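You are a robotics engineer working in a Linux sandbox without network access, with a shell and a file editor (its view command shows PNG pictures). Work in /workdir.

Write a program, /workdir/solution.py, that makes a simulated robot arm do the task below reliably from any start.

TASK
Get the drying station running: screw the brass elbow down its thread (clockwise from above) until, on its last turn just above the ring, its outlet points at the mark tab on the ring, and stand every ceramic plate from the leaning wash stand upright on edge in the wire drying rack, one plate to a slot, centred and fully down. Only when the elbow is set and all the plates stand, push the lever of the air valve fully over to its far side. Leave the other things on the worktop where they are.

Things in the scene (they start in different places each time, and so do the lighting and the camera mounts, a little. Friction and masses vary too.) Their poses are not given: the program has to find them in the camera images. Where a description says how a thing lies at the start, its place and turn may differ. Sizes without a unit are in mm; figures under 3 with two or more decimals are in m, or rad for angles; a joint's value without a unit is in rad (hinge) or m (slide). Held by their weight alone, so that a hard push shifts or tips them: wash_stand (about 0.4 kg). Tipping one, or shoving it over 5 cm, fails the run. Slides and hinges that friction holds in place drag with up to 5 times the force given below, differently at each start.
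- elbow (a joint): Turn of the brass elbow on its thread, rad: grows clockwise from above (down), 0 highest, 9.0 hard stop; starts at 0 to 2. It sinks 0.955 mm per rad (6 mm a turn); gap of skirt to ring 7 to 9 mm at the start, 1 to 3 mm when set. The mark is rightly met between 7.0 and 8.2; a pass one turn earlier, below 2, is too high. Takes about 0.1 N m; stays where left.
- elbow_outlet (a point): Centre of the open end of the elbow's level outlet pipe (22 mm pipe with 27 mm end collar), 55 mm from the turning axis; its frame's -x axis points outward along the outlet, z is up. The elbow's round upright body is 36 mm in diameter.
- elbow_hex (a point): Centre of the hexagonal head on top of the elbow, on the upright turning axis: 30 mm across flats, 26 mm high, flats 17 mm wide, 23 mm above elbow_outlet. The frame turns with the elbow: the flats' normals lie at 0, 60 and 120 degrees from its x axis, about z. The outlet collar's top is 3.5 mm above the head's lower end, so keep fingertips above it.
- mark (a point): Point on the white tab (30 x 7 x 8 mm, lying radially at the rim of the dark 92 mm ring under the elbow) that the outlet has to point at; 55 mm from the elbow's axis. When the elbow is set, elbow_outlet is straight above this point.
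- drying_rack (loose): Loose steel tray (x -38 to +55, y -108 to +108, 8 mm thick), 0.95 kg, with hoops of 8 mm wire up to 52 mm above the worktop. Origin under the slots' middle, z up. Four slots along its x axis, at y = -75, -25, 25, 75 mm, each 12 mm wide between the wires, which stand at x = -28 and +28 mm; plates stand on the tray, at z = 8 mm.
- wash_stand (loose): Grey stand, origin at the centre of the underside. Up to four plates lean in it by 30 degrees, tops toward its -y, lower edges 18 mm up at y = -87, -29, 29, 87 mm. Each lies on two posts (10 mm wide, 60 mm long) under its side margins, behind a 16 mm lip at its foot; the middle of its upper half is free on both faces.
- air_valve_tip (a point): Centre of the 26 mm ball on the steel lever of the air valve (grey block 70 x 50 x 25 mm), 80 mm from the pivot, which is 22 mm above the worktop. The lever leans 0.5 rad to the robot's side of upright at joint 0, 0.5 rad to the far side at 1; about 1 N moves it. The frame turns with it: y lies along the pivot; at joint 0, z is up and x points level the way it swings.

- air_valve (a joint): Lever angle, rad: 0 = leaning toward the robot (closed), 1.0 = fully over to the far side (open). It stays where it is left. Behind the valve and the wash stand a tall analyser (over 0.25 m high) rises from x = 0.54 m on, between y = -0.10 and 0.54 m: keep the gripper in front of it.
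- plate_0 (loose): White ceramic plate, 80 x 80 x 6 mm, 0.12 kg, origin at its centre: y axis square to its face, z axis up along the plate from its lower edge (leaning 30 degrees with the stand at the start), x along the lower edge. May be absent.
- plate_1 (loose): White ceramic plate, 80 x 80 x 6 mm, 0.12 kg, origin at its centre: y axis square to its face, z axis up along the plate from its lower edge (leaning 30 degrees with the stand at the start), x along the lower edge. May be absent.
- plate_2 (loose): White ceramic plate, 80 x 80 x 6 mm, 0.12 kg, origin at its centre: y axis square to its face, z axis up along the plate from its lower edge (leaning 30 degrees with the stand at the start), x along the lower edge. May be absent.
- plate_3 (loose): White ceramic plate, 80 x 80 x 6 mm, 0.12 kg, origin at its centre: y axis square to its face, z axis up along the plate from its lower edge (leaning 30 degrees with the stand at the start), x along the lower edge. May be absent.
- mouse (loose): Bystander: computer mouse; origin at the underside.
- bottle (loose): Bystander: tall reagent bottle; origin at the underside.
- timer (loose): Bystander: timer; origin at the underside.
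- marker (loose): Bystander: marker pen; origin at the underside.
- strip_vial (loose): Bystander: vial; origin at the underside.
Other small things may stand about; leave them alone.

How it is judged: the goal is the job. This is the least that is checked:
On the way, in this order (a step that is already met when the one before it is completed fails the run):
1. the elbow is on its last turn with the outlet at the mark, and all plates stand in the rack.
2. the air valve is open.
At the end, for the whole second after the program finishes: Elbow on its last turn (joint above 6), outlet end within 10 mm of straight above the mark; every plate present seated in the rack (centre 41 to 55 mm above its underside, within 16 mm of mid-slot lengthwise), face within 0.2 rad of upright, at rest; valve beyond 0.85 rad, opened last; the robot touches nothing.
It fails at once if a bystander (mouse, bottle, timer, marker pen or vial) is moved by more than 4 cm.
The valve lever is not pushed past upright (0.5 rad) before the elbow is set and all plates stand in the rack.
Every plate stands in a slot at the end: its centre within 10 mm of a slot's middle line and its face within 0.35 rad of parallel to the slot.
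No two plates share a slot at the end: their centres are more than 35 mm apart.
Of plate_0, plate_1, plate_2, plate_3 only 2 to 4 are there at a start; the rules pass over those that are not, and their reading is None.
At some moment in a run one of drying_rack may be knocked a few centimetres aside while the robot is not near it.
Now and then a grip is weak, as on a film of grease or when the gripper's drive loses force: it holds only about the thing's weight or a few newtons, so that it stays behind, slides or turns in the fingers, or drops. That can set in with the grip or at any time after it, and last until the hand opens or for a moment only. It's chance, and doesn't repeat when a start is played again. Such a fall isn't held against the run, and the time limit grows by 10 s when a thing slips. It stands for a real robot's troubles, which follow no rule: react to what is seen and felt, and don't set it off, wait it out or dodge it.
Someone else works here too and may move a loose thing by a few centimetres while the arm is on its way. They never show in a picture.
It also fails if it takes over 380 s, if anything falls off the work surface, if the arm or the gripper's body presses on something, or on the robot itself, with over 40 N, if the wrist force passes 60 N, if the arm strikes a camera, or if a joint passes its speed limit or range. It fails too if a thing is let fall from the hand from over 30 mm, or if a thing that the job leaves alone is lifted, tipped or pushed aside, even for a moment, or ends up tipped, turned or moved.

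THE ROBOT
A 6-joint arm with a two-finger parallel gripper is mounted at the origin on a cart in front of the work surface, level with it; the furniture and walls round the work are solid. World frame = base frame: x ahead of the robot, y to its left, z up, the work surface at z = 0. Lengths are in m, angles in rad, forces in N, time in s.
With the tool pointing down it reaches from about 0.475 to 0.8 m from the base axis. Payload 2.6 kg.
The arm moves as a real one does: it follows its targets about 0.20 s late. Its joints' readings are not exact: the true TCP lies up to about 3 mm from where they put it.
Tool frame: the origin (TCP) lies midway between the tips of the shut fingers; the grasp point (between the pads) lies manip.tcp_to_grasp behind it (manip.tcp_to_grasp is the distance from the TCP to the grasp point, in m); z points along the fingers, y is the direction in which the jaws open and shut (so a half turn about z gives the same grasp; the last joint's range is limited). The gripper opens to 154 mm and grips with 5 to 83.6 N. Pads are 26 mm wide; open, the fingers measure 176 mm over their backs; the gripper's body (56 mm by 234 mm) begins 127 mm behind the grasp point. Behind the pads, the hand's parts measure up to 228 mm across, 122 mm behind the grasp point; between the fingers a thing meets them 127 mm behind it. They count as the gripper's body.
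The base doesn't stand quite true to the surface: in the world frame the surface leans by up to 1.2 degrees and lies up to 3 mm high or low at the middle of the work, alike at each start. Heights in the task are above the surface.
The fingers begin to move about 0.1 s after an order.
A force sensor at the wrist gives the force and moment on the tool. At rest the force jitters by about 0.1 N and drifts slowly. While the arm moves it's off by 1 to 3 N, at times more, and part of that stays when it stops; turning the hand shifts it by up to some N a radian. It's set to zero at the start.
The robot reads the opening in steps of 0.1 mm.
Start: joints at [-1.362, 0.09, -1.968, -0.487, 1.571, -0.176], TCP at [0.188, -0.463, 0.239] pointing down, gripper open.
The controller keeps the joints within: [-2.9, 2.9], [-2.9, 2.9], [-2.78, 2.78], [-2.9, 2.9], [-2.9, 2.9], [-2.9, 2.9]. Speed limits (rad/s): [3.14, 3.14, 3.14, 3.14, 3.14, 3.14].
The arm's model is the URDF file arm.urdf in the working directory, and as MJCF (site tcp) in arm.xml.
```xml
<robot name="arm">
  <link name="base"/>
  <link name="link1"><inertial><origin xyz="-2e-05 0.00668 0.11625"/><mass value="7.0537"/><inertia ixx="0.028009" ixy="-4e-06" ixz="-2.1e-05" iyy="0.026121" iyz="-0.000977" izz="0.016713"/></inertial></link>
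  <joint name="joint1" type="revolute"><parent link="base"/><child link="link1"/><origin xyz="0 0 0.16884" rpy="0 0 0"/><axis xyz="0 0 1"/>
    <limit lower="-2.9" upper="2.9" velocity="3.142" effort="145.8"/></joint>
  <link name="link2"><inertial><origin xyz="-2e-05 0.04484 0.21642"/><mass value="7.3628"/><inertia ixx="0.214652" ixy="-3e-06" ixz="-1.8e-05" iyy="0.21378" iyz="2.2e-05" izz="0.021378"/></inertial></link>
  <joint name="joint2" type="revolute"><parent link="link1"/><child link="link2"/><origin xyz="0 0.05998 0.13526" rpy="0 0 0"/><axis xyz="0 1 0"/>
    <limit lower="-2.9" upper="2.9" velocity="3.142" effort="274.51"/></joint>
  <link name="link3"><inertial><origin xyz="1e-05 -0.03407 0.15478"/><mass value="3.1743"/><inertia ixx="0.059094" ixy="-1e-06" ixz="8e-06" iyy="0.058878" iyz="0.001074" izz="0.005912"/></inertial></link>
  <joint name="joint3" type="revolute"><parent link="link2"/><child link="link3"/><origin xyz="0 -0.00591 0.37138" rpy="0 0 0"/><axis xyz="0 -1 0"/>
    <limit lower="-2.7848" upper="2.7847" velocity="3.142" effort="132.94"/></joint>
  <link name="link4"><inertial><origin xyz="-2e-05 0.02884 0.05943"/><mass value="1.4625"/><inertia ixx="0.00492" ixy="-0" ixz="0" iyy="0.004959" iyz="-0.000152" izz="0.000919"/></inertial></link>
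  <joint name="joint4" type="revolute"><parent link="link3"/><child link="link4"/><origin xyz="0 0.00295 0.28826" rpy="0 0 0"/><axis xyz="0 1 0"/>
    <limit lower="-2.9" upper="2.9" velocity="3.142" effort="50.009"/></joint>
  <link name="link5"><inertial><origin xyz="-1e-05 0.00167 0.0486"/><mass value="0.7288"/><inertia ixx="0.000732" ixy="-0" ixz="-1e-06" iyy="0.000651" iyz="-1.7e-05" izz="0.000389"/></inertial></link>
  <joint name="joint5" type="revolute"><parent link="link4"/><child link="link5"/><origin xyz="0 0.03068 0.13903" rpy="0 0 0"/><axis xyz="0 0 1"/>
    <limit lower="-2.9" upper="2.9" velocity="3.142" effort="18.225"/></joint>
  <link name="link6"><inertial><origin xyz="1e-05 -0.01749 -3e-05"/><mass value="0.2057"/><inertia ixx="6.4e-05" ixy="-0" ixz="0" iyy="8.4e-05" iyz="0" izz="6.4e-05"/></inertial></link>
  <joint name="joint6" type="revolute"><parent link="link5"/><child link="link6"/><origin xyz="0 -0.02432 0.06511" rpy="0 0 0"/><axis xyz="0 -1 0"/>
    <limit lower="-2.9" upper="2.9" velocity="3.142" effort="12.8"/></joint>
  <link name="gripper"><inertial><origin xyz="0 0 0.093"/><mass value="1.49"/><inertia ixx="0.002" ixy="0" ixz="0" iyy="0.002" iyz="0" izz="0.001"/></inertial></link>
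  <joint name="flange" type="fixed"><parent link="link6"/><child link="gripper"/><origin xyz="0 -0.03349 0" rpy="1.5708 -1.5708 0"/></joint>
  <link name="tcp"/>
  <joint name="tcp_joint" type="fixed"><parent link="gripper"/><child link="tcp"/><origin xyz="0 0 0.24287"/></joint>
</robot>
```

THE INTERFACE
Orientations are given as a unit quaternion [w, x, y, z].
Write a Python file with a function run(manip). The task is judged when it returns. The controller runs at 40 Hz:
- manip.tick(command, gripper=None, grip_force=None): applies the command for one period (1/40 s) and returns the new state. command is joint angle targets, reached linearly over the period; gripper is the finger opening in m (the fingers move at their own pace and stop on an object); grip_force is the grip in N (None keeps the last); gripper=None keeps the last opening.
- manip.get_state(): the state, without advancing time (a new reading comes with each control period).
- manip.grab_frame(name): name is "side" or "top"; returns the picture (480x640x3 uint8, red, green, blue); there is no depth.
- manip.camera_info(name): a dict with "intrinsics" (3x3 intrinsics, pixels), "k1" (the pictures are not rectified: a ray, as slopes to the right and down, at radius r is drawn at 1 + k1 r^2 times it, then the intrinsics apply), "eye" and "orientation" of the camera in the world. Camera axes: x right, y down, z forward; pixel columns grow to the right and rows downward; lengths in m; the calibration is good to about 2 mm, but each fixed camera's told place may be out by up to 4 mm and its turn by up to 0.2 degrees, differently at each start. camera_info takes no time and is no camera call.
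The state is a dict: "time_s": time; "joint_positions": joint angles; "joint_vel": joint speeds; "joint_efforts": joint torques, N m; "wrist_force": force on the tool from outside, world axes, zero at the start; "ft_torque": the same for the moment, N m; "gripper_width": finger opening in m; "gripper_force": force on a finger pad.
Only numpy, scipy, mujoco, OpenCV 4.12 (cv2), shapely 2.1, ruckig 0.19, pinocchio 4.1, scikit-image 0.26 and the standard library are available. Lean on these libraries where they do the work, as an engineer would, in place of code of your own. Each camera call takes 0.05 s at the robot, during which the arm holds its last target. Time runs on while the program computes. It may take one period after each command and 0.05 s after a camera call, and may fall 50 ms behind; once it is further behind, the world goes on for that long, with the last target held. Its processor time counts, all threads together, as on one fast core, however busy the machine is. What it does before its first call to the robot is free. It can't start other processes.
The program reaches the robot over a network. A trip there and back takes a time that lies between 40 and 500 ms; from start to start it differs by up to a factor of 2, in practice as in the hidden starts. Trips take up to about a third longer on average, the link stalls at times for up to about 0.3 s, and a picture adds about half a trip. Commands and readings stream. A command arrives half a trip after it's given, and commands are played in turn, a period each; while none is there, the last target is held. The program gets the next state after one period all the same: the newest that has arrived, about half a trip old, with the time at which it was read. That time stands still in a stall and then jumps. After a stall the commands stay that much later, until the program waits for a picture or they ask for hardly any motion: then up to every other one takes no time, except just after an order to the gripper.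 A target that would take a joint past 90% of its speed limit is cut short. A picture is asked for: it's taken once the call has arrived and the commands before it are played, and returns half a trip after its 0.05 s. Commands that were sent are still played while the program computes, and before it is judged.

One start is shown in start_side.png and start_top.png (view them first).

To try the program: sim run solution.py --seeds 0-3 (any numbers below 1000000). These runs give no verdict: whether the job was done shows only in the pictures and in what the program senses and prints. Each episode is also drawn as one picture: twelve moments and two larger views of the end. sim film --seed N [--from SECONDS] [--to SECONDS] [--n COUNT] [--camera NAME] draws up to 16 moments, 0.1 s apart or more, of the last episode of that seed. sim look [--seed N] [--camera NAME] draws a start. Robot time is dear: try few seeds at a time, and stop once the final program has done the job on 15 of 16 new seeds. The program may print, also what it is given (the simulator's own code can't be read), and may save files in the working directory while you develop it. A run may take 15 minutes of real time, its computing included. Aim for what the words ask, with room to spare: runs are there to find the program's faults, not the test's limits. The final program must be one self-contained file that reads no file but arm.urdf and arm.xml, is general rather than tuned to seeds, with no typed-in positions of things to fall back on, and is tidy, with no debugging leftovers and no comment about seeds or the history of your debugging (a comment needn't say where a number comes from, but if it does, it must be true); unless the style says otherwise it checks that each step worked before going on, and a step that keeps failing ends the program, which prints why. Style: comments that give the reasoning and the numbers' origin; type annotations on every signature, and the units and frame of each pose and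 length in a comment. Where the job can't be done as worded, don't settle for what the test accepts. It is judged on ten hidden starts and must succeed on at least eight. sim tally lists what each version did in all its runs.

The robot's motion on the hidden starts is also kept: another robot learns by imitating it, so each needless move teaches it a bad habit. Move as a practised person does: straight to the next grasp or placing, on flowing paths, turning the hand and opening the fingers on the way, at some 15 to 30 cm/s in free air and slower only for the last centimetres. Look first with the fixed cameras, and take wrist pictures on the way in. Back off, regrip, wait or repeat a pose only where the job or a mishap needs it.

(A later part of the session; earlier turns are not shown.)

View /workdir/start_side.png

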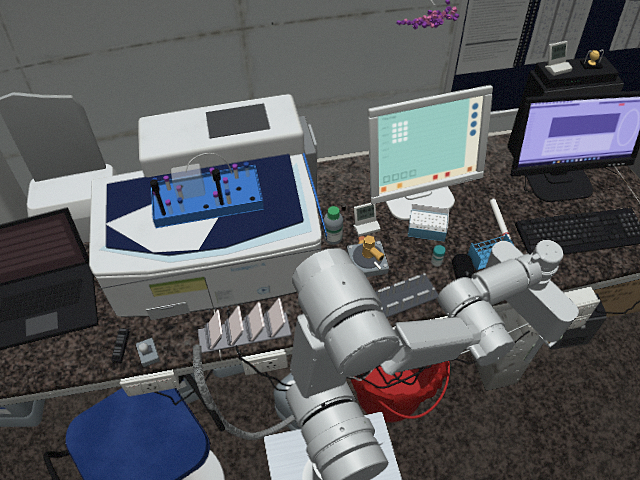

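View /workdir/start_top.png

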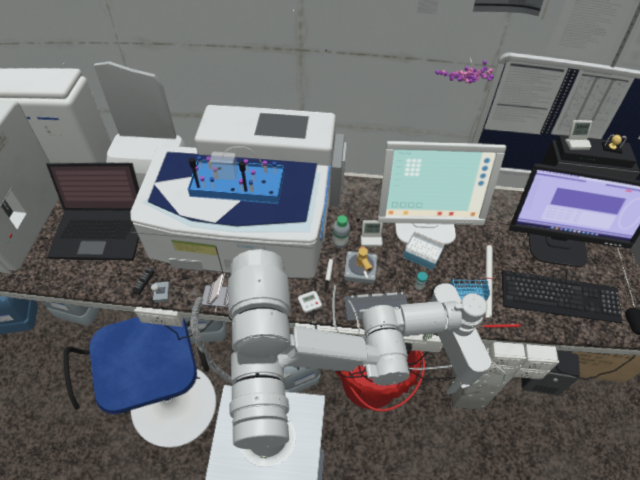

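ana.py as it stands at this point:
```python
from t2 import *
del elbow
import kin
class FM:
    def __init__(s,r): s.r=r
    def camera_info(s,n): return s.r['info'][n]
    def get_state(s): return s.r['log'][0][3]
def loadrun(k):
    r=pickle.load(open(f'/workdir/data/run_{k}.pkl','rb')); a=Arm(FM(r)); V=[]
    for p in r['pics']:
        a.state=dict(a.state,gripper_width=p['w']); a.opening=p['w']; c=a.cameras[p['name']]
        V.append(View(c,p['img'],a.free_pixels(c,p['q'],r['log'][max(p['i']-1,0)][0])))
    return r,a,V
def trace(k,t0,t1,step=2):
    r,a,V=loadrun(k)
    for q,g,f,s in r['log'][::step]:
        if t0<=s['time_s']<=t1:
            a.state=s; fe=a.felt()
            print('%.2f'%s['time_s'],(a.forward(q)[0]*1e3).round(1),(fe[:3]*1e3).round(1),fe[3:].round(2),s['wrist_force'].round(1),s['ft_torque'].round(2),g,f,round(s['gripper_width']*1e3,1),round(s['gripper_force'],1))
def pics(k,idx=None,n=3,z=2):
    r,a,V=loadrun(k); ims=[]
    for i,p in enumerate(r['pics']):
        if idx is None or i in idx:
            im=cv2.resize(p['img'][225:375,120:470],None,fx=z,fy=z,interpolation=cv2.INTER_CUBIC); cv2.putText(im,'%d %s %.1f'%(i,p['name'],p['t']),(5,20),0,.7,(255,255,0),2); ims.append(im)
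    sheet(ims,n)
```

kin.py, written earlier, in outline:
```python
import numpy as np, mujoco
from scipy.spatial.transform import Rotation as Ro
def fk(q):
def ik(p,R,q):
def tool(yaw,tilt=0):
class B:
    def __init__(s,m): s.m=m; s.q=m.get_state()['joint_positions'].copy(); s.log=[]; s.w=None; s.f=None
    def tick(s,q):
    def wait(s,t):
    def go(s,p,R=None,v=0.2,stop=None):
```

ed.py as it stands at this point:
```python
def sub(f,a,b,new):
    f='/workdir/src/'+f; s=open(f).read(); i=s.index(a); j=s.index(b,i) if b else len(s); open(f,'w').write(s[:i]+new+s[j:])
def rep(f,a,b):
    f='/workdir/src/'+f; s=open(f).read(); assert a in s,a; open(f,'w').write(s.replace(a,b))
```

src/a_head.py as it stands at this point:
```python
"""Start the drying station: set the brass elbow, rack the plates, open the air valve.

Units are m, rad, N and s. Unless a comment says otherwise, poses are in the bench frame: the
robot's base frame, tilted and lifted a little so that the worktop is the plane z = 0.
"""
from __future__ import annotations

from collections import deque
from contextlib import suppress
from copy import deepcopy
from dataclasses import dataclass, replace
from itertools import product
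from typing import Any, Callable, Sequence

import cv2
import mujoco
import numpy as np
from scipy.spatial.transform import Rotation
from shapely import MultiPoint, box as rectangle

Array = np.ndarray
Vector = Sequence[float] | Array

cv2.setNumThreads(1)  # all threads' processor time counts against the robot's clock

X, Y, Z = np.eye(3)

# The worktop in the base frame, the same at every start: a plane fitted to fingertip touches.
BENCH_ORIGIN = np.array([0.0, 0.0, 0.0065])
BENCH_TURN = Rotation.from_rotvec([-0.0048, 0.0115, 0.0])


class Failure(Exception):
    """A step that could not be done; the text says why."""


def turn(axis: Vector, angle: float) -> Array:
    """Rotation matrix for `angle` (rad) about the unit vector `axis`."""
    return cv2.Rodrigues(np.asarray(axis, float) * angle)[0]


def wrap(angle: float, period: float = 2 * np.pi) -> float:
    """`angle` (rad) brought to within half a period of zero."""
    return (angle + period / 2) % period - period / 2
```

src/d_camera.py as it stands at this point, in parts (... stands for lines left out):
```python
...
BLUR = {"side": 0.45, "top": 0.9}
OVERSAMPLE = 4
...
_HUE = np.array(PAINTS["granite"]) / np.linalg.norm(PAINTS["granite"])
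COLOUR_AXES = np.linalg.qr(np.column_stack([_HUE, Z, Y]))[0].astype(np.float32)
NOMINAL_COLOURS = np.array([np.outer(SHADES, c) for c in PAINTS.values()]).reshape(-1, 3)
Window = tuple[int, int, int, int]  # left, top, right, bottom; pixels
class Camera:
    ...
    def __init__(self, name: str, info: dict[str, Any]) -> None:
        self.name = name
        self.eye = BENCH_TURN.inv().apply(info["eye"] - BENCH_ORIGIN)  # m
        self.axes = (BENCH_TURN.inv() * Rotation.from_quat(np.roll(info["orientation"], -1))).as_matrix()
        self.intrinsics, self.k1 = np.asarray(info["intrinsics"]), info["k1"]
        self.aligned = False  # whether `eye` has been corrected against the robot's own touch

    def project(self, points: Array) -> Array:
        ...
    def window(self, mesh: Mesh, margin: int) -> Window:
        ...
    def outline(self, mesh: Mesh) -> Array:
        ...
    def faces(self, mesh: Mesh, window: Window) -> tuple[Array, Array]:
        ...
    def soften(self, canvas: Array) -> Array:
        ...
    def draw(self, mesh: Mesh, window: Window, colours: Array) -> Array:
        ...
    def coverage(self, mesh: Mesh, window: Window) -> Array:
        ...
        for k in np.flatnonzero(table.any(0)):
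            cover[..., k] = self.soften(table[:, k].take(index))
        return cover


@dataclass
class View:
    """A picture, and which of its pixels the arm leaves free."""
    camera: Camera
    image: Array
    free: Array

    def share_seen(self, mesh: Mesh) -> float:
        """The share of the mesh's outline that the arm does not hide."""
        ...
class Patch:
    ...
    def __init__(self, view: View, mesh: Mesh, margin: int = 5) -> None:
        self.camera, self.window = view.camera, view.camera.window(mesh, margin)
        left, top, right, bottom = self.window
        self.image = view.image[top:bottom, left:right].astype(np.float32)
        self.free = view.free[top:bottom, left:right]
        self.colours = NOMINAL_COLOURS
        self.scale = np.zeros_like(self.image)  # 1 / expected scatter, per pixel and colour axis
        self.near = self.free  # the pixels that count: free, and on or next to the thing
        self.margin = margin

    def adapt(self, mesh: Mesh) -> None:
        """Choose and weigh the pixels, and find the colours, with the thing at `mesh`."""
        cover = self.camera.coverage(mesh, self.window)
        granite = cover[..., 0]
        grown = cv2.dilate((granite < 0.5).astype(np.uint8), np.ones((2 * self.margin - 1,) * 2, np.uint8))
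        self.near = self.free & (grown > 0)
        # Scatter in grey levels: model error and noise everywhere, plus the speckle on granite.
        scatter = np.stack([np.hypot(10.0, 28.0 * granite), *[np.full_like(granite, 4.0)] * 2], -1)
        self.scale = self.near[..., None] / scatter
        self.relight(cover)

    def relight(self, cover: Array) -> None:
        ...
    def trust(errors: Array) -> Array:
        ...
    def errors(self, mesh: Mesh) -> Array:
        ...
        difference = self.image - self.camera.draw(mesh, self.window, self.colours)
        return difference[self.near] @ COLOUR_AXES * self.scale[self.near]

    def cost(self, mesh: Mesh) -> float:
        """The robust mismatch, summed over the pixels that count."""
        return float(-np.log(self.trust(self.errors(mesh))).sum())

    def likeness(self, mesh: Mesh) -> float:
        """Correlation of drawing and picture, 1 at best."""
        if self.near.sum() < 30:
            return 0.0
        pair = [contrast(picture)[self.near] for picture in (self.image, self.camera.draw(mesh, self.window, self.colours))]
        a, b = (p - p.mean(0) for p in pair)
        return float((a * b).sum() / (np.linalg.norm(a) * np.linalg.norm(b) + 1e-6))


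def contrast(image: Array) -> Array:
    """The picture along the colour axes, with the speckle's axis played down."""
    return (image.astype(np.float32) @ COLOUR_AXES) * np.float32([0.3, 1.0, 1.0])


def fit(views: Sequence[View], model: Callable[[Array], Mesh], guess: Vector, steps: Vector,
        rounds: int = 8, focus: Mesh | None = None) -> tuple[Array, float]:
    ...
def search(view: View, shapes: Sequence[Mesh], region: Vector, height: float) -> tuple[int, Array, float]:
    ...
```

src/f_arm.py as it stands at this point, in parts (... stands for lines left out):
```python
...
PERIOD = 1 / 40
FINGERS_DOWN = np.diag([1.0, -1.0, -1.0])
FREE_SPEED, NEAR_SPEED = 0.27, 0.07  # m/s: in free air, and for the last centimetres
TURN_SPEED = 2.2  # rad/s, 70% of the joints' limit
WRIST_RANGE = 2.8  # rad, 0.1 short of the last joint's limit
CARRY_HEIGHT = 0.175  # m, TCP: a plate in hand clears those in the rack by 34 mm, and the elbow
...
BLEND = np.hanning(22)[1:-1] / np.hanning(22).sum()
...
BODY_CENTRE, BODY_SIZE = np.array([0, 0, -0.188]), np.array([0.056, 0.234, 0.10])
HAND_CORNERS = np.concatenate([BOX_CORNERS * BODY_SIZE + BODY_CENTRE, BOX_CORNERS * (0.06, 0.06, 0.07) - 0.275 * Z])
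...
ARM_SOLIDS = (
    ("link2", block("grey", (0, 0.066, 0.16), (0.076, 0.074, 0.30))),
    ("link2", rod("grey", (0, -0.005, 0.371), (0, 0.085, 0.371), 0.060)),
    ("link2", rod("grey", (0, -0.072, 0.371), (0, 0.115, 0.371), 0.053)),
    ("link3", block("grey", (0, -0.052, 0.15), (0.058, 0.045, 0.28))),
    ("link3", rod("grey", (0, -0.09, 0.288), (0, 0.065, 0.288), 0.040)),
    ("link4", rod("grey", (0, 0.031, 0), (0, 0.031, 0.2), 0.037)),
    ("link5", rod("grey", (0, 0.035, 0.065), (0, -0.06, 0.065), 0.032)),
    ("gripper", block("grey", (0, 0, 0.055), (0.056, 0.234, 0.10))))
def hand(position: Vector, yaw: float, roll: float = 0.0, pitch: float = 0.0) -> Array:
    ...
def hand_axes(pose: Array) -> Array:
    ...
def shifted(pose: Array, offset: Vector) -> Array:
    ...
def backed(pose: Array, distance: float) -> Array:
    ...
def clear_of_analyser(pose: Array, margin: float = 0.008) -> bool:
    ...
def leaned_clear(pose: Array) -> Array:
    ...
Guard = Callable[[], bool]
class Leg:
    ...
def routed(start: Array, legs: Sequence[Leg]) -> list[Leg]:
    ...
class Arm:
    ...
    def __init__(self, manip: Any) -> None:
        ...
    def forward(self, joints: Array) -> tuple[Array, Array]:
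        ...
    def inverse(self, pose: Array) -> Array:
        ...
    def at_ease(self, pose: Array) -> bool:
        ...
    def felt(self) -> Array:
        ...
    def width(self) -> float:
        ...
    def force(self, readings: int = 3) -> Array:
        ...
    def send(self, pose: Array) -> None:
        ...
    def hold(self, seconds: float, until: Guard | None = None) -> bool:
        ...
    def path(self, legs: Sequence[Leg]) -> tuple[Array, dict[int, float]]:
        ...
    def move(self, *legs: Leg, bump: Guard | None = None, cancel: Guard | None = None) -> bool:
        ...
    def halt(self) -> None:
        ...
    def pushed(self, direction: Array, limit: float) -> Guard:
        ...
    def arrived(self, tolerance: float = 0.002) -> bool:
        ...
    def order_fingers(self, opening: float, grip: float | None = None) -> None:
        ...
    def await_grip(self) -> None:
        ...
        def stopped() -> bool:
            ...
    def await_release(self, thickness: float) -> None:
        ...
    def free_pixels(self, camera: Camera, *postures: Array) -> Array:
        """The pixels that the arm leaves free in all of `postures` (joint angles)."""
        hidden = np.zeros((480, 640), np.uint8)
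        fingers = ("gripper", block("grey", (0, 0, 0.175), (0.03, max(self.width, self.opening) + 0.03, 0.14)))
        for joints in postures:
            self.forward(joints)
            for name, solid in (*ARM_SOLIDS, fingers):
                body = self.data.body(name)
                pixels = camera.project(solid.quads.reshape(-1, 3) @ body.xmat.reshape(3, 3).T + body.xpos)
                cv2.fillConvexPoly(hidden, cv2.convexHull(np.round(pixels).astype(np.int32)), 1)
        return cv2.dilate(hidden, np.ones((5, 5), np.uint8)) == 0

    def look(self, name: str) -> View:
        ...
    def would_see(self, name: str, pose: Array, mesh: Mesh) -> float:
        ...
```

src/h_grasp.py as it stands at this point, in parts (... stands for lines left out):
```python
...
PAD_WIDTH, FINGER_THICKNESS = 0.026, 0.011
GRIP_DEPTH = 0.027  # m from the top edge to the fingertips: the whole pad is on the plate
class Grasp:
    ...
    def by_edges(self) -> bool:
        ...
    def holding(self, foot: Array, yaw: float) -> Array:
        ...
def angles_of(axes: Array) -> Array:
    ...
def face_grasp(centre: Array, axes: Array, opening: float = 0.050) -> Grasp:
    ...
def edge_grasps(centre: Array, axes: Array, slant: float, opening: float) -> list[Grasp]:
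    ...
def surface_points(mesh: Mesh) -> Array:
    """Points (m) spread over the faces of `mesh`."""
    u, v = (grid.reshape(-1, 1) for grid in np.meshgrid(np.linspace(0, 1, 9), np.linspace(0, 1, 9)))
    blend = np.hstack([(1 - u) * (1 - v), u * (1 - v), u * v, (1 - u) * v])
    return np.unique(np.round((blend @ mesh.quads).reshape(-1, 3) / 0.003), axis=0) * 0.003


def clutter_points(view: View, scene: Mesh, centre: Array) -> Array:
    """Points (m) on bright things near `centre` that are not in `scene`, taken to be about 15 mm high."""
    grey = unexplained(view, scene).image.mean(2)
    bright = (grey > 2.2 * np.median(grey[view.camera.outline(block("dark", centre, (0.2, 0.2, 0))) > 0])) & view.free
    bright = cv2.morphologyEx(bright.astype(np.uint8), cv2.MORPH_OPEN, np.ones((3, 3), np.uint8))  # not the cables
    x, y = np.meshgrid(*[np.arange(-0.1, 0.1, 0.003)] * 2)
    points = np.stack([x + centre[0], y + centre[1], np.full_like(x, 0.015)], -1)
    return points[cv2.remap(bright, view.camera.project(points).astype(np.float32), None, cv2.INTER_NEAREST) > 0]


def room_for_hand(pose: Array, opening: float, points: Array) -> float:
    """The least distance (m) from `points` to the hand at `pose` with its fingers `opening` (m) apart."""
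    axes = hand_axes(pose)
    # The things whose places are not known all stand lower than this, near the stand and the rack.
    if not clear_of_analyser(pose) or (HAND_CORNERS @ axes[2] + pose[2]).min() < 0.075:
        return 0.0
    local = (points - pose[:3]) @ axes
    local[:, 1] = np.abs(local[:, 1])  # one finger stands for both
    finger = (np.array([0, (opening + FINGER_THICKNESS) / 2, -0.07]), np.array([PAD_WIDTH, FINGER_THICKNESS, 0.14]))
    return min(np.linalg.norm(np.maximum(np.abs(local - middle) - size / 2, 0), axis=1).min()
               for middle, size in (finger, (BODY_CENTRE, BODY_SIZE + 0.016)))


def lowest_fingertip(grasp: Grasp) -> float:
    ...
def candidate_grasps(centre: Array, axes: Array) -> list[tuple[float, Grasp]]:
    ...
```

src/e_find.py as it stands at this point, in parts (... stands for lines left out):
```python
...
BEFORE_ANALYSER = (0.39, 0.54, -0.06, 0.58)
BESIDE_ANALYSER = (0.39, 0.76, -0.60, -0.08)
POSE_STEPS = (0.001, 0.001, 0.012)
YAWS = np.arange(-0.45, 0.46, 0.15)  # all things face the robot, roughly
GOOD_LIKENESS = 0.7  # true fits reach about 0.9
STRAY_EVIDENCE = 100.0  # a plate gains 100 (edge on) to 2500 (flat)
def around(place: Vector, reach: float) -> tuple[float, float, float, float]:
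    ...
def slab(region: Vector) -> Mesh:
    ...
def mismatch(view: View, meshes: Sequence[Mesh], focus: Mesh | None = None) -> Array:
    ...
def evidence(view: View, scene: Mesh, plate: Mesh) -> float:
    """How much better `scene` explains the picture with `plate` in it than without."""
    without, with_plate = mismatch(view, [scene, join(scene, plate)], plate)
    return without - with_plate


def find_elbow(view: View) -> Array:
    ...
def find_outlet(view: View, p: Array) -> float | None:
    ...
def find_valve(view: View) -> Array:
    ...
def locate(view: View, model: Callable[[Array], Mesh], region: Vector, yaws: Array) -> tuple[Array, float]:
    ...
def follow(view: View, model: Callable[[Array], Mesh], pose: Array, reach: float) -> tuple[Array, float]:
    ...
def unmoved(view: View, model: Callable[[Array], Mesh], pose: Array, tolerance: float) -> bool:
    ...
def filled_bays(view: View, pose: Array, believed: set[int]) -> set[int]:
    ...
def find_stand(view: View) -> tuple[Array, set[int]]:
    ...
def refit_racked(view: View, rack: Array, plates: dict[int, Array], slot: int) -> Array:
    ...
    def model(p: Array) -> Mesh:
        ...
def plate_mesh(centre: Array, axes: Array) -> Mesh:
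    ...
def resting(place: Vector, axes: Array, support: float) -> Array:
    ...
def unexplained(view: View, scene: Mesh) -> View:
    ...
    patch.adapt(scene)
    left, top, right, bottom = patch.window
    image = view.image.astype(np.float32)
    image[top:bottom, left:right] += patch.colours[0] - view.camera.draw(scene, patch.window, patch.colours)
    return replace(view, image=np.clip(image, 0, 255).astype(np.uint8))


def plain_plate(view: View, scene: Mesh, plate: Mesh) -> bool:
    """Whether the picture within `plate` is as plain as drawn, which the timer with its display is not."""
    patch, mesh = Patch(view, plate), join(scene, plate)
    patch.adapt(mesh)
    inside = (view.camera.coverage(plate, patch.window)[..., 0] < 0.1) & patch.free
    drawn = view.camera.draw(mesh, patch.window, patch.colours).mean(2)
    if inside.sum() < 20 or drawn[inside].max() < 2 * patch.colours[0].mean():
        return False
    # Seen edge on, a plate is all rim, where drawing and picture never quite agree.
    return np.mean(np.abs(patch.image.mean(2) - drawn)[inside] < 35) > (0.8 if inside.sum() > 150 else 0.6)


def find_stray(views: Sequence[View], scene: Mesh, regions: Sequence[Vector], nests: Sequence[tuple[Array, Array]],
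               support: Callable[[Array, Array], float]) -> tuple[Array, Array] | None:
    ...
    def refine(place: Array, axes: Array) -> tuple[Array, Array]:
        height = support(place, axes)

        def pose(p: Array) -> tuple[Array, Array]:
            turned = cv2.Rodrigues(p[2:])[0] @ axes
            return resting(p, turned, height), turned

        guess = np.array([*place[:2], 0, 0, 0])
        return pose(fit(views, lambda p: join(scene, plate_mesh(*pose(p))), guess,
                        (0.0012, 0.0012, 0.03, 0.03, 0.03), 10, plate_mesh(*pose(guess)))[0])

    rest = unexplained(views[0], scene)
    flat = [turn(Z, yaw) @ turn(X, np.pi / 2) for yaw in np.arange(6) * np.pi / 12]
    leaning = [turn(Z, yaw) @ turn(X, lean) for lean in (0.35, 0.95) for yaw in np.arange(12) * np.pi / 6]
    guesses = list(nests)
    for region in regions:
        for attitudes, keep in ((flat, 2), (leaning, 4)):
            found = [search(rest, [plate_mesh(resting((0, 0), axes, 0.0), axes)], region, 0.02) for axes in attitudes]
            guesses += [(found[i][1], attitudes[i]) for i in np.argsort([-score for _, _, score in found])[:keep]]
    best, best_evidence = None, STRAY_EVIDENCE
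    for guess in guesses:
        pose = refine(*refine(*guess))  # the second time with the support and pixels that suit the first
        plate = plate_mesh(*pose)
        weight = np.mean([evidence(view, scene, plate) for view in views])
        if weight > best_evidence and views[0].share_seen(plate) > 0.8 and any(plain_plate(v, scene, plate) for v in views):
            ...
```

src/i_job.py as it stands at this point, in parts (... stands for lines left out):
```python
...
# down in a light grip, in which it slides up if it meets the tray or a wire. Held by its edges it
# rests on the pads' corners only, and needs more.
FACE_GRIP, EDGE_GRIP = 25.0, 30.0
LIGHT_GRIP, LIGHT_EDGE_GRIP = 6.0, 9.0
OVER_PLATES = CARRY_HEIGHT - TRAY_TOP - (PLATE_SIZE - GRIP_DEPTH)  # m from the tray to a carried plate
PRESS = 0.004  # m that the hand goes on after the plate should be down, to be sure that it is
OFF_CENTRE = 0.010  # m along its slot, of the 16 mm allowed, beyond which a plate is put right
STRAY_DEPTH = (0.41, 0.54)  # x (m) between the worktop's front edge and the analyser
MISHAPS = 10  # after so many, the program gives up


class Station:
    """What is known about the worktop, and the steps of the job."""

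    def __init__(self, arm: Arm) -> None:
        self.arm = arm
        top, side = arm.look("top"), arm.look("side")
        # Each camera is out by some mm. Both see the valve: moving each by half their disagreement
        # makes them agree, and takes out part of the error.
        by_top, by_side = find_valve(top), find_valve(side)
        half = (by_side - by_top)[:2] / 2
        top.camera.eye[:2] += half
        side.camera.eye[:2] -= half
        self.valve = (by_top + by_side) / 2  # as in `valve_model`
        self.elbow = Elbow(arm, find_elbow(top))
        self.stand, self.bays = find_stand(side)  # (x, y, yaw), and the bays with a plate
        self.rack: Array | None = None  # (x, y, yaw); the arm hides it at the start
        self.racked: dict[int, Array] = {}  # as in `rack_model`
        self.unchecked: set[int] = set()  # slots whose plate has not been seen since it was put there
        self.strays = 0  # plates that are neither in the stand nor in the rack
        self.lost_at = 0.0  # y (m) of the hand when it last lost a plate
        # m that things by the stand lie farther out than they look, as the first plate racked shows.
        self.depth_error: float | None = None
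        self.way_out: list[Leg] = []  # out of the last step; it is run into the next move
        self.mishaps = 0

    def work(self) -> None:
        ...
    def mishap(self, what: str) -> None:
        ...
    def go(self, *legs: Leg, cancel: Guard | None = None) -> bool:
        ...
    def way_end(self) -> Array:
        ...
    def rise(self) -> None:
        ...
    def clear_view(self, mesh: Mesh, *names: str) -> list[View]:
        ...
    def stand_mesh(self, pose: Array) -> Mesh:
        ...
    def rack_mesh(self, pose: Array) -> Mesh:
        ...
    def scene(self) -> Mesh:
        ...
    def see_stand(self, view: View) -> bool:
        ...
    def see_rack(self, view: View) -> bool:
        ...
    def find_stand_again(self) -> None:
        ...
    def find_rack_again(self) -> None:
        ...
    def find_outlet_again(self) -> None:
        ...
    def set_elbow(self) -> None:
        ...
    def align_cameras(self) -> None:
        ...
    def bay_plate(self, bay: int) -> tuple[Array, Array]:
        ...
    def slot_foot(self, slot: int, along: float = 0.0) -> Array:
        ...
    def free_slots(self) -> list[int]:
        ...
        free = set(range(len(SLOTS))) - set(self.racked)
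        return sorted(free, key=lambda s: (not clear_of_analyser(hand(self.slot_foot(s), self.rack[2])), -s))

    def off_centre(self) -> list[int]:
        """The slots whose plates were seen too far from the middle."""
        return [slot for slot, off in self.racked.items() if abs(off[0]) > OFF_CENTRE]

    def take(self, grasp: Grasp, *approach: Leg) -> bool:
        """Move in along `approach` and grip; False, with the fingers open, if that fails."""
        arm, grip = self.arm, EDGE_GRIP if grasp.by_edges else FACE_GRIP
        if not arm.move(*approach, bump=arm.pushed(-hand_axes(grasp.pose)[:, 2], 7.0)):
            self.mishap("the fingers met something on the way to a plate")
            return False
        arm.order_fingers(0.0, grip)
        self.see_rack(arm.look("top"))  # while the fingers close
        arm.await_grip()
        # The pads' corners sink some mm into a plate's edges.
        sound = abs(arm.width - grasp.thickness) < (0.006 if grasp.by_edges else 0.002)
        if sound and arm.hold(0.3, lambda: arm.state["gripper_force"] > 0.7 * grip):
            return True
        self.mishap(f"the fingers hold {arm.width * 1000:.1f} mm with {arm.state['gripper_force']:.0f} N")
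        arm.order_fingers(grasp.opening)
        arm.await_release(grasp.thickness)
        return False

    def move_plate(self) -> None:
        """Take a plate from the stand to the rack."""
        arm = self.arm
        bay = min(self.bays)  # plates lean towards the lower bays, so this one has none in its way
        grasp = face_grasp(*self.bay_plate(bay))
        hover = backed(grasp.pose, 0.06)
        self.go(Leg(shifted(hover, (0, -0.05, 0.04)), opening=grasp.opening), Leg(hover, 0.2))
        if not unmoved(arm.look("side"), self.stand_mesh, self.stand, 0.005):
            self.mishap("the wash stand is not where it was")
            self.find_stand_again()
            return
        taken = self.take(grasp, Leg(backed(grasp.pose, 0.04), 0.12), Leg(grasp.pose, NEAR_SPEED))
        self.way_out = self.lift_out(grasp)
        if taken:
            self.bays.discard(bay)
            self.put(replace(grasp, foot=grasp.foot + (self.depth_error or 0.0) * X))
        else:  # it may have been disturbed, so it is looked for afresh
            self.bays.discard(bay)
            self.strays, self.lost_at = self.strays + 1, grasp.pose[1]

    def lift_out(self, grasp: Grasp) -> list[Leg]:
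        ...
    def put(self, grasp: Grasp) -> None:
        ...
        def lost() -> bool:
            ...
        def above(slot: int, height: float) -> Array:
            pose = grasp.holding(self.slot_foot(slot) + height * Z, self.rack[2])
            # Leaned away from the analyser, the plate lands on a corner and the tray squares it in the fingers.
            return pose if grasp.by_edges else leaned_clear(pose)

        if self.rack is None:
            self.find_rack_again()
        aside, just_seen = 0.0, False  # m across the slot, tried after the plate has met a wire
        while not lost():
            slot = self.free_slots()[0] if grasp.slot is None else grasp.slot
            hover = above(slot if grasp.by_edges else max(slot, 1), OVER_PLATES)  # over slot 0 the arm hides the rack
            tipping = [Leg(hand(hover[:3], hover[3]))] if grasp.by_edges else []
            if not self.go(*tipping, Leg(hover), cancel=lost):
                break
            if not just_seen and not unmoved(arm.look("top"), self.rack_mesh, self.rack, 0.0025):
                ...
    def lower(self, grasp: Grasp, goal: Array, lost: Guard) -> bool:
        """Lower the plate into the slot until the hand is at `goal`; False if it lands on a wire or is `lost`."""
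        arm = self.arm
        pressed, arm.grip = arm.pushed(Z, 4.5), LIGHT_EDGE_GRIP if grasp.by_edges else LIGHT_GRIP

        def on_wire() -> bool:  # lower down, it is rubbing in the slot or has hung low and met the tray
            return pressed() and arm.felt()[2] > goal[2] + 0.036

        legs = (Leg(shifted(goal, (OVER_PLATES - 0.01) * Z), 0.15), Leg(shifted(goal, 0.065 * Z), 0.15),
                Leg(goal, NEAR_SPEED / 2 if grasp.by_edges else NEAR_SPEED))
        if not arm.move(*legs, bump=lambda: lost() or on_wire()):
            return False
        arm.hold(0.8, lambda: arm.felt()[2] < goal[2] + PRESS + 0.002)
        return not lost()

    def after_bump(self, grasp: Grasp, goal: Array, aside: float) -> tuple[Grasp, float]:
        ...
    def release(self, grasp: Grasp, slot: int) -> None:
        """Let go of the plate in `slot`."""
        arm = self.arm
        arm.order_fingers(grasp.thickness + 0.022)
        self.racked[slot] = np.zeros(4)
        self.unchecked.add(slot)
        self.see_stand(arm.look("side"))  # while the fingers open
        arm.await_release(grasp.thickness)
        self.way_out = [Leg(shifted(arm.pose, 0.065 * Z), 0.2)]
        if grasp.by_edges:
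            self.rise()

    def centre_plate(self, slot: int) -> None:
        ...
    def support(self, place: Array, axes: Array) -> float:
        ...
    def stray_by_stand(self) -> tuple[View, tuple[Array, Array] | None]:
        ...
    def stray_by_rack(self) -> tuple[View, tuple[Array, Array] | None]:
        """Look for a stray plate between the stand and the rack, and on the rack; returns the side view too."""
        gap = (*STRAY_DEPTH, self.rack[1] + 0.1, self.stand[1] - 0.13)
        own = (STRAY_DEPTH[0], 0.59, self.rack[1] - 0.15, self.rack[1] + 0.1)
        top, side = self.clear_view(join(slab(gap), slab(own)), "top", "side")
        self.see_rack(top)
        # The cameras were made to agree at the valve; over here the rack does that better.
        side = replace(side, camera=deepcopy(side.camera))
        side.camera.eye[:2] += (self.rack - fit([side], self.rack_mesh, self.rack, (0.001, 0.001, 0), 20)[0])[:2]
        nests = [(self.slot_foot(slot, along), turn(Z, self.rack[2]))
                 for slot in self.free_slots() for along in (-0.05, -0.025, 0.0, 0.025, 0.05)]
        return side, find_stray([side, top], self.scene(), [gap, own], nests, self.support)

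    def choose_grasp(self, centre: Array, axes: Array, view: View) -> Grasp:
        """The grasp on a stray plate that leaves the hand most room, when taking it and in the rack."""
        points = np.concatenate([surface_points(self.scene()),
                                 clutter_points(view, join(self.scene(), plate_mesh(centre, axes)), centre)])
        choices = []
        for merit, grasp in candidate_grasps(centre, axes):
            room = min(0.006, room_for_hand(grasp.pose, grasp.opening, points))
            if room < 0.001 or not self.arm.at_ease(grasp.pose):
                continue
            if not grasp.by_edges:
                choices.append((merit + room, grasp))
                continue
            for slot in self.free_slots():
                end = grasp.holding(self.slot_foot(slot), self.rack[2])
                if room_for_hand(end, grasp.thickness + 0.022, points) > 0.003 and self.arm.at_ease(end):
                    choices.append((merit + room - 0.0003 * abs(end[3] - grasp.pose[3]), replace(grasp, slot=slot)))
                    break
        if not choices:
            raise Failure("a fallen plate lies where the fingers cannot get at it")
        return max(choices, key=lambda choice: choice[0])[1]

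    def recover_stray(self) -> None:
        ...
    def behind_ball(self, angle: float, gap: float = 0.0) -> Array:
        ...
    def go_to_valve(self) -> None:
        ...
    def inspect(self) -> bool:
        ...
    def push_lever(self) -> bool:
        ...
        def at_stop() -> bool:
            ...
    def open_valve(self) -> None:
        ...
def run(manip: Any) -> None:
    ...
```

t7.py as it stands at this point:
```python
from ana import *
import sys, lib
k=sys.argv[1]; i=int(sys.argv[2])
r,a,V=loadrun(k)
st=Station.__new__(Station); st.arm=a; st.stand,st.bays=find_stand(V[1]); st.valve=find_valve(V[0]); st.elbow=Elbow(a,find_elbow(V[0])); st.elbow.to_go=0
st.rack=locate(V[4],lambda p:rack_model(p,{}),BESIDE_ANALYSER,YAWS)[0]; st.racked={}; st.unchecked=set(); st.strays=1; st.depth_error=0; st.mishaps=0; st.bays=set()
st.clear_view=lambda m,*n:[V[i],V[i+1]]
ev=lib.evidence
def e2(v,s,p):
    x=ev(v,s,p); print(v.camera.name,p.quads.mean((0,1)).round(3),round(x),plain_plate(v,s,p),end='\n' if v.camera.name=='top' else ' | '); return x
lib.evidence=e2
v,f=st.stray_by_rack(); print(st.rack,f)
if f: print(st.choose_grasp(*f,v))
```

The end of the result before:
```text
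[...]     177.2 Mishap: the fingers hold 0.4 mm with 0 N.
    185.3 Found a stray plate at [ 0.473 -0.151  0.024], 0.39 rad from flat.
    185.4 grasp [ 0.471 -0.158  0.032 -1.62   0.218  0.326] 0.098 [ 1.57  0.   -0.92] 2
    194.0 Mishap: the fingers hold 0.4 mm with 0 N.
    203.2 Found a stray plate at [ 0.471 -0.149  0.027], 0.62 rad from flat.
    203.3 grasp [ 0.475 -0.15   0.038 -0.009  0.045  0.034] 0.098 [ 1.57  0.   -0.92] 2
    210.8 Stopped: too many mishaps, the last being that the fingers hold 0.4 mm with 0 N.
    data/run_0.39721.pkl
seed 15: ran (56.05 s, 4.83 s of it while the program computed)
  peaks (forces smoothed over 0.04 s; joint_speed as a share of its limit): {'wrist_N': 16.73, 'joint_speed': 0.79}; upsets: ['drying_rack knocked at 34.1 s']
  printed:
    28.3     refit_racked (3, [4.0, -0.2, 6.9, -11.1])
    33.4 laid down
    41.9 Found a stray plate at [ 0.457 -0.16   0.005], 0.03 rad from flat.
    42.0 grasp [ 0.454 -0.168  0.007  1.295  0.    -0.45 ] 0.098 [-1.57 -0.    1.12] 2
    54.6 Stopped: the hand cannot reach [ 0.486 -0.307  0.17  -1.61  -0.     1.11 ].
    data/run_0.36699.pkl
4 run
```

```bash
cd /workdir; python -c "
from ana import *
ims=[]
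for k,idx in (('0.39721',(10,11)),('0.40199',(-9,-7,-4,-1))):
  r,a,V=loadrun(k)
  for i in idx:
    im=cv2.resize(V[i].image[255:345,290:440],None,fx=5,fy=5,interpolation=cv2.INTER_CUBIC); cv2.putText(im,'%s %d %s %.1f'%(k,i,r['pics'][i]['name'],r['pics'][i]['t']),(5,20),0,.6,(255,255,0),2); ims.append(im)
sheet(ims,2)
print([(i,p['name'],round(p['t'])) for i,p in enumerate(r['pics'])])
a.joints=np.array([-.7,.5,-1.9,-.9,1.57,0]); 
from kin import ik
for z in (.07,.17): print(ik(np.array([.486,-.307,z]),hand_axes(hand((0,0,0),-1.61,0,1.11)),np.array([-.7,.5,-1.9,-.9,2.3,1])))
"; cp data/run_0.39721.pkl data/run_s11.pkl; cp data/run_0.40199.pkl data/run_s3.pkl
```

View /tmp/a.png

```text
[(0, 'top', 0), (1, 'side', 0), (2, 'side', 14), (3, 'side', 17), (4, 'top', 19), (5, 'top', 21), (6, 'side', 23), (7, 'side', 26), (8, 'top', 27), (9, 'top', 35), (10, 'side', 36), (11, 'top', 47), (12, 'top', 52), (13, 'side', 55), (14, 'side', 60), (15, 'top', 62), (16, 'side', 67), (17, 'top', 73), (18, 'top', 77), (19, 'top', 78)]
[-0.9985  1.2413 -0.4899  0.8654  2.1109  0.3022]
[-0.9985  1.2785 -0.0571  1.2609  2.1109  0.3022]
```

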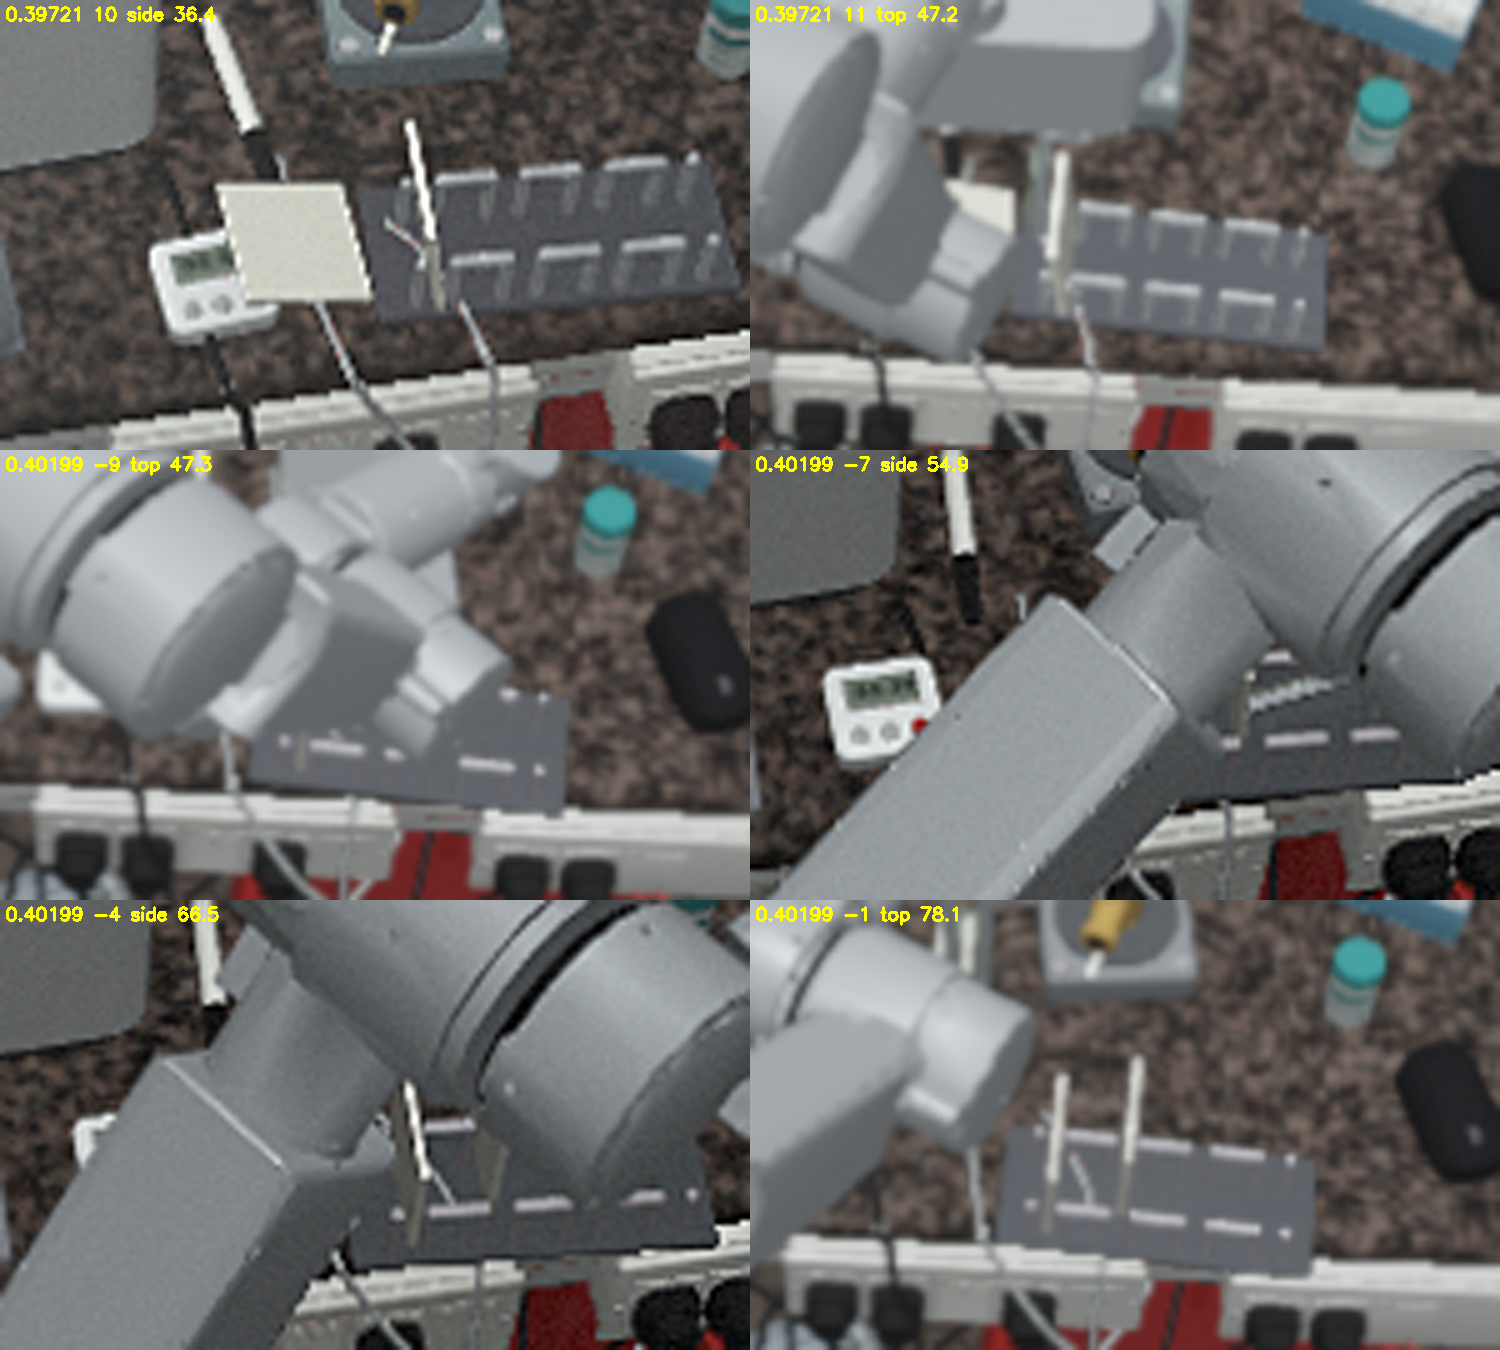

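```bash
cd /workdir; python - <<'E'
from ed import *
rep('a_head.py',"\n\nclass Failure","BENCH_FRONT = 0.39  # x (m) of its front edge, read off the pictures\n\n\nclass Failure")
f='d_camera.py'
rep(f,'''        self.aligned = False  # whether `eye` has been corrected against the robot's own touch
''','''        # White sockets line the worktop's front, and would spoil the match of a thing pushed up to them.
        edge = self.project(np.array([(BENCH_FRONT, y, 0.0) for y in np.linspace(0.75, -0.75, 16)]))
        below = np.vstack([edge, (edge[-1, 0], 480), (edge[0, 0], 480)]).round().astype(np.int32)
        self.off_bench = cv2.fillPoly(np.zeros((480, 640), np.uint8), [below], 1) > 0
''')
rep(f,'''"""A picture, and which of its pixels the arm leaves free."""''','''"""A picture, and which of its pixels are free: on the worktop, and not hidden by the arm."""''')
rep('f_arm.py',"return cv2.dilate(hidden, np.ones((5, 5), np.uint8)) == 0","return (cv2.dilate(hidden, np.ones((5, 5), np.uint8)) == 0) & ~camera.off_bench")
rep('f_arm.py',"The pixels that the arm leaves free","The pixels on the worktop that the arm leaves free")
sub(f,"    def likeness","def contrast",'''    def likeness(self, mesh: Mesh) -> float:
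        """Correlation of drawing and picture, 1 at best. Neighbours in the margin count for little."""
        if self.near.sum() < 30:
            return 0.0
        weights = np.where(self.margin_only[self.near], self.trust(self.errors(mesh)), 1.0)
        pair = [contrast(picture)[self.near] for picture in (self.image, self.camera.draw(mesh, self.window, self.colours))]
        a, b = ((p - np.average(p, 0, weights)) * np.sqrt(weights)[:, None] for p in pair)
        return float((a * b).sum() / (np.linalg.norm(a) * np.linalg.norm(b) + 1e-6))


''')
rep(f,"        self.margin = margin\n","        self.margin, self.margin_only = margin, self.free\n")
rep(f,"        self.near = self.free & (grown > 0)\n","        self.near, self.margin_only = self.free & (grown > 0), granite > 0.9\n")
f='h_grasp.py'
sub(f,"def clutter_points","def room_for_hand","")
f='e_find.py'
rep(f,"def plain_plate",'''def clutter_points(view: View, scene: Mesh, region: Vector) -> Array:
    """Points (m) on bright things in `region` that are not in `scene`, taken to be about 15 mm high."""
    grey = unexplained(view, scene).image.mean(2)
    bright = view.free & (grey > 2.2 * np.median(grey[view.free & (view.camera.outline(slab(BESIDE_ANALYSER)) > 0)]))
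    bright = cv2.morphologyEx(bright.astype(np.uint8), cv2.MORPH_OPEN, np.ones((3, 3), np.uint8))  # not the cables
    x, y = np.meshgrid(np.arange(*region[:2], 0.002), np.arange(*region[2:], 0.002))
    points = np.stack([x, y, np.full_like(x, 0.015)], -1)
    return points[cv2.remap(bright, view.camera.project(points).astype(np.float32), None, cv2.INTER_NEAREST) > 0]


def without(view: View, points: Array) -> View:
    """`view` with the pixels round `points` (m) no longer free."""
    marked = np.zeros(view.free.shape, np.uint8)
    columns, rows = view.camera.project(points).round().astype(int).T
    marked[rows, columns] = 1
    return replace(view, free=view.free & (cv2.dilate(marked, np.ones((5, 5), np.uint8)) == 0))


def plain_plate''')
rep(f,'''    without, with_plate = mismatch(view, [scene, join(scene, plate)], plate)
    return without - with_plate''','''    absent, present = mismatch(view, [scene, join(scene, plate)], plate)
    return absent - present''')
rep(f,"views[0].share_seen(plate) > 0.8 and any","views[0].share_seen(plate) > 0.55 and any")
f='i_job.py'
rep(f,"        self.elbow = Elbow(","        self.first_view = top  # it shows the worktop before anything can have fallen on it\n        self.elbow = Elbow(")
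rep(f,"        return side, find_stray([side, top], self.scene()","        # The timer is as white as a plate, and would pass for a part of one that lies against it.\n        views = [without(view, clutter_points(self.first_view, self.scene(), gap)) for view in (side, top)]\n        return side, find_stray(views, self.scene()")
rep(f,"clutter_points(view, join(self.scene(), plate_mesh(centre, axes)), centre)])","clutter_points(view, join(self.scene(), plate_mesh(centre, axes)), around(centre, 0.1))])")
rep(f,"> 0.003 and self.arm.at_ease(end):","> 0.003 \\\n                        and all(self.arm.at_ease(pose) for pose in (end, shifted(end, OVER_PLATES * Z))):")
rep(f,"def take(self, grasp: Grasp, *approach: Leg)","def take(self, grasp: Grasp, *approach: Leg, glance: bool = False)")
rep(f,'''False, with the fingers open, if that fails."""''','''False, with the fingers open, if that fails.

        With `glance`, the rack is looked at while the fingers close.
        """''')
rep(f,'''        self.see_rack(arm.look("top"))  # while the fingers close\n''','''        if glance:\n            self.see_rack(arm.look("top"))\n''')
rep(f,"Leg(grasp.pose, NEAR_SPEED))\n        self.way_out = self.lift_out(grasp)\n        if taken:\n            self.bays.discard(bay)\n","Leg(grasp.pose, NEAR_SPEED), glance=True)\n        self.way_out = self.lift_out(grasp)\n        self.bays.discard(bay)\n        if taken:\n")
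rep(f,"afresh\n            self.bays.discard(bay)\n","afresh\n")
sub(f,"            hover = above(slot if","            if not just_seen",'''            hover = above(max(slot, 1), OVER_PLATES)  # over slot 0 the arm would hide the rack
            if grasp.by_edges:  # turned, but tipped only after the look
                hover = hand(hover[:3], hover[3])
            if not self.go(Leg(hover), cancel=lost):
                break
''')
rep(f,'''        pressed, arm.grip = arm.pushed(Z, 4.5)''','''        if grasp.by_edges:
            arm.move(Leg(shifted(goal, OVER_PLATES * Z)))
            arm.hold(0.8, arm.arrived)
        pressed, arm.grip = arm.pushed(Z, 4.5)''')
rep(f,"MISHAPS = 10","MISHAPS = 8")
rep(f,"STRAY_DEPTH = (0.41, 0.54)  # x (m) between the worktop's front edge and the analyser","STRAY_DEPTH = (BENCH_FRONT + 0.02, ANALYSER.bounds[0])  # x (m) at which a fallen plate can lie")
s=open('/workdir/t7.py').read().replace("st.mishaps=0;","st.mishaps=0; st.first_view=V[0];").replace("st.racked={};","st.racked={3:np.zeros(4)} if len(sys.argv)>3 else {};")
open('/workdir/t7.py','w').write(s)
E
python t7.py s11 9 1 | tail -18; python -c "
from ana import *
r,a,V=loadrun('s3')
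pl={3:np.array([-.015,0,0,0]),2:np.array([.006,0,0,0])}; m=lambda p:rack_model(p,pl)
p=locate(V[19],m,BESIDE_ANALYSER,YAWS);print(p, V[19].share_seen(m(p[0]))); print(locate(V[19],lambda p:rack_model(p,{}),BESIDE_ANALYSER,YAWS))
for i in (17,18): print(fit([V[i]],m,p[0],POSE_STEPS),unmoved(V[i],m,p[0],.0025))
for d in ((.005,0,0),(0,.005,0),(0,.012,0),(.015,0,0),(0,.03,0),(0,.05,0),(0,-.05,0),(.03,.02,0),(.056,0,0)):
  print(d,[ (lambda f:(((f[0]-p[0])*1e3).round(0).tolist(),round(f[1],2)))(fit([V[i]],m,p[0]+d,(.001,.001,0),4)) for i in (17,18)],follow(V[17],m,p[0]+d,.002)[0]-p[0])
"
```

```text
side [ 0.443 -0.377  0.049] -48 False | top [ 0.443 -0.377  0.049] -1 False
side [ 0.479 -0.382  0.053] -53 False | top [ 0.479 -0.382  0.053] 18 False
side [ 0.521 -0.381  0.053] 1 False | top [ 0.521 -0.381  0.053] 16 False
side [ 0.48  -0.15   0.009] 1232 True | top [ 0.48  -0.15   0.009] 1085 True
side [ 0.48  -0.15   0.008] 1194 True | top [ 0.48  -0.15   0.008] 1109 True
side [ 0.471 -0.152  0.023] 1230 True | top [ 0.471 -0.152  0.023] 1049 True
side [ 0.473 -0.153  0.022] 1149 True | top [ 0.473 -0.153  0.022] 1054 True
side [ 0.484 -0.149  0.014] 846 True | top [ 0.484 -0.149  0.014] 827 True
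side [ 0.455 -0.157  0.052] 1074 True | top [ 0.455 -0.157  0.052] 488 True
side [ 0.564 -0.455  0.009] 22 False | top [ 0.564 -0.455  0.009] 36 False
side [ 0.572 -0.448  0.028] -12 False | top [ 0.572 -0.448  0.028] 13 False
side [ 0.466 -0.224  0.052] 2 False | top [ 0.466 -0.224  0.052] -90 True
side [ 0.577 -0.444  0.044] 204 False | top [ 0.577 -0.444  0.044] 155 False
side [ 0.558 -0.432  0.04 ] 155 False | top [ 0.558 -0.432  0.04 ] 94 False
side [ 0.565 -0.44   0.049] 109 False | top [ 0.565 -0.44   0.049] 174 False
[ 0.4521 -0.2978 -0.0617] (array([ 0.4801, -0.1501,  0.009 ]), array([[ 0.0694, -0.0288,  0.9972],
       [ 0.9891, -0.1283, -0.0725],
       [ 0.13  ,  0.9913,  0.0196]]))
(array([ 0.4195, -0.2927, -0.0776]), 0.8915822505950928) 0.8485565546616185
(array([ 0.4196, -0.292 , -0.0787]), 0.8211616277694702)
(array([ 0.4195, -0.2926, -0.0771]), 0.8925564885139465) True
(array([ 0.4197, -0.2921, -0.0795]), 0.9560652375221252) True
(0.005, 0, 0) [([5.0, -1.0, 0.0], 0.75), ([1.0, -0.0, 0.0], 0.91)] [ 0.0012 -0.0001 -0.    ]
(0, 0.005, 0) [([-0.0, 0.0, 0.0], 0.89), ([0.0, 1.0, 0.0], 0.96)] [ 0.     -0.      0.0006]
(0, 0.012, 0) [([-0.0, 2.0, 0.0], 0.81), ([-0.0, 1.0, 0.0], 0.96)] [-0.0001  0.0001  0.0005]
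(0.015, 0, 0) [([11.0, -1.0, 0.0], 0.74), ([8.0, 1.0, 0.0], 0.76)] [-0.0001  0.0001  0.0005]
(0, 0.03, 0) [([2.0, 27.0, 0.0], 0.67), ([1.0, 24.0, 0.0], 0.61)] [-0.0001  0.0001  0.0005]
(0, 0.05, 0) [([4.0, 49.0, 0.0], 0.6), ([3.0, 49.0, 0.0], 0.46)] [ 0.     -0.      0.0006]
(0, -0.05, 0) [([-2.0, -44.0, 0.0], 0.56), ([-2.0, -45.0, 0.0], 0.58)] [0.     0.0003 0.0017]
(0.03, 0.02, 0) [([18.0, 20.0, 0.0], 0.5), ([30.0, 20.0, 0.0], 0.25)] [ 0.     -0.      0.0006]
(0.056, 0, 0) [([56.0, -0.0, 0.0], 0.46), ([56.0, -1.0, 0.0], 0.53)] [0.0001 0.0001 0.0018]
Traceback (most recent call last):
  File "/workdir/t7.py", line 13, in <module>
    if f: print(st.choose_grasp(*f,v))
                ~~~~~~~~~~~~~~~^^^^^^
  File "<string>", line 1600, in choose_grasp
lib.Failure: a fallen plate lies where the fingers cannot get at it
```

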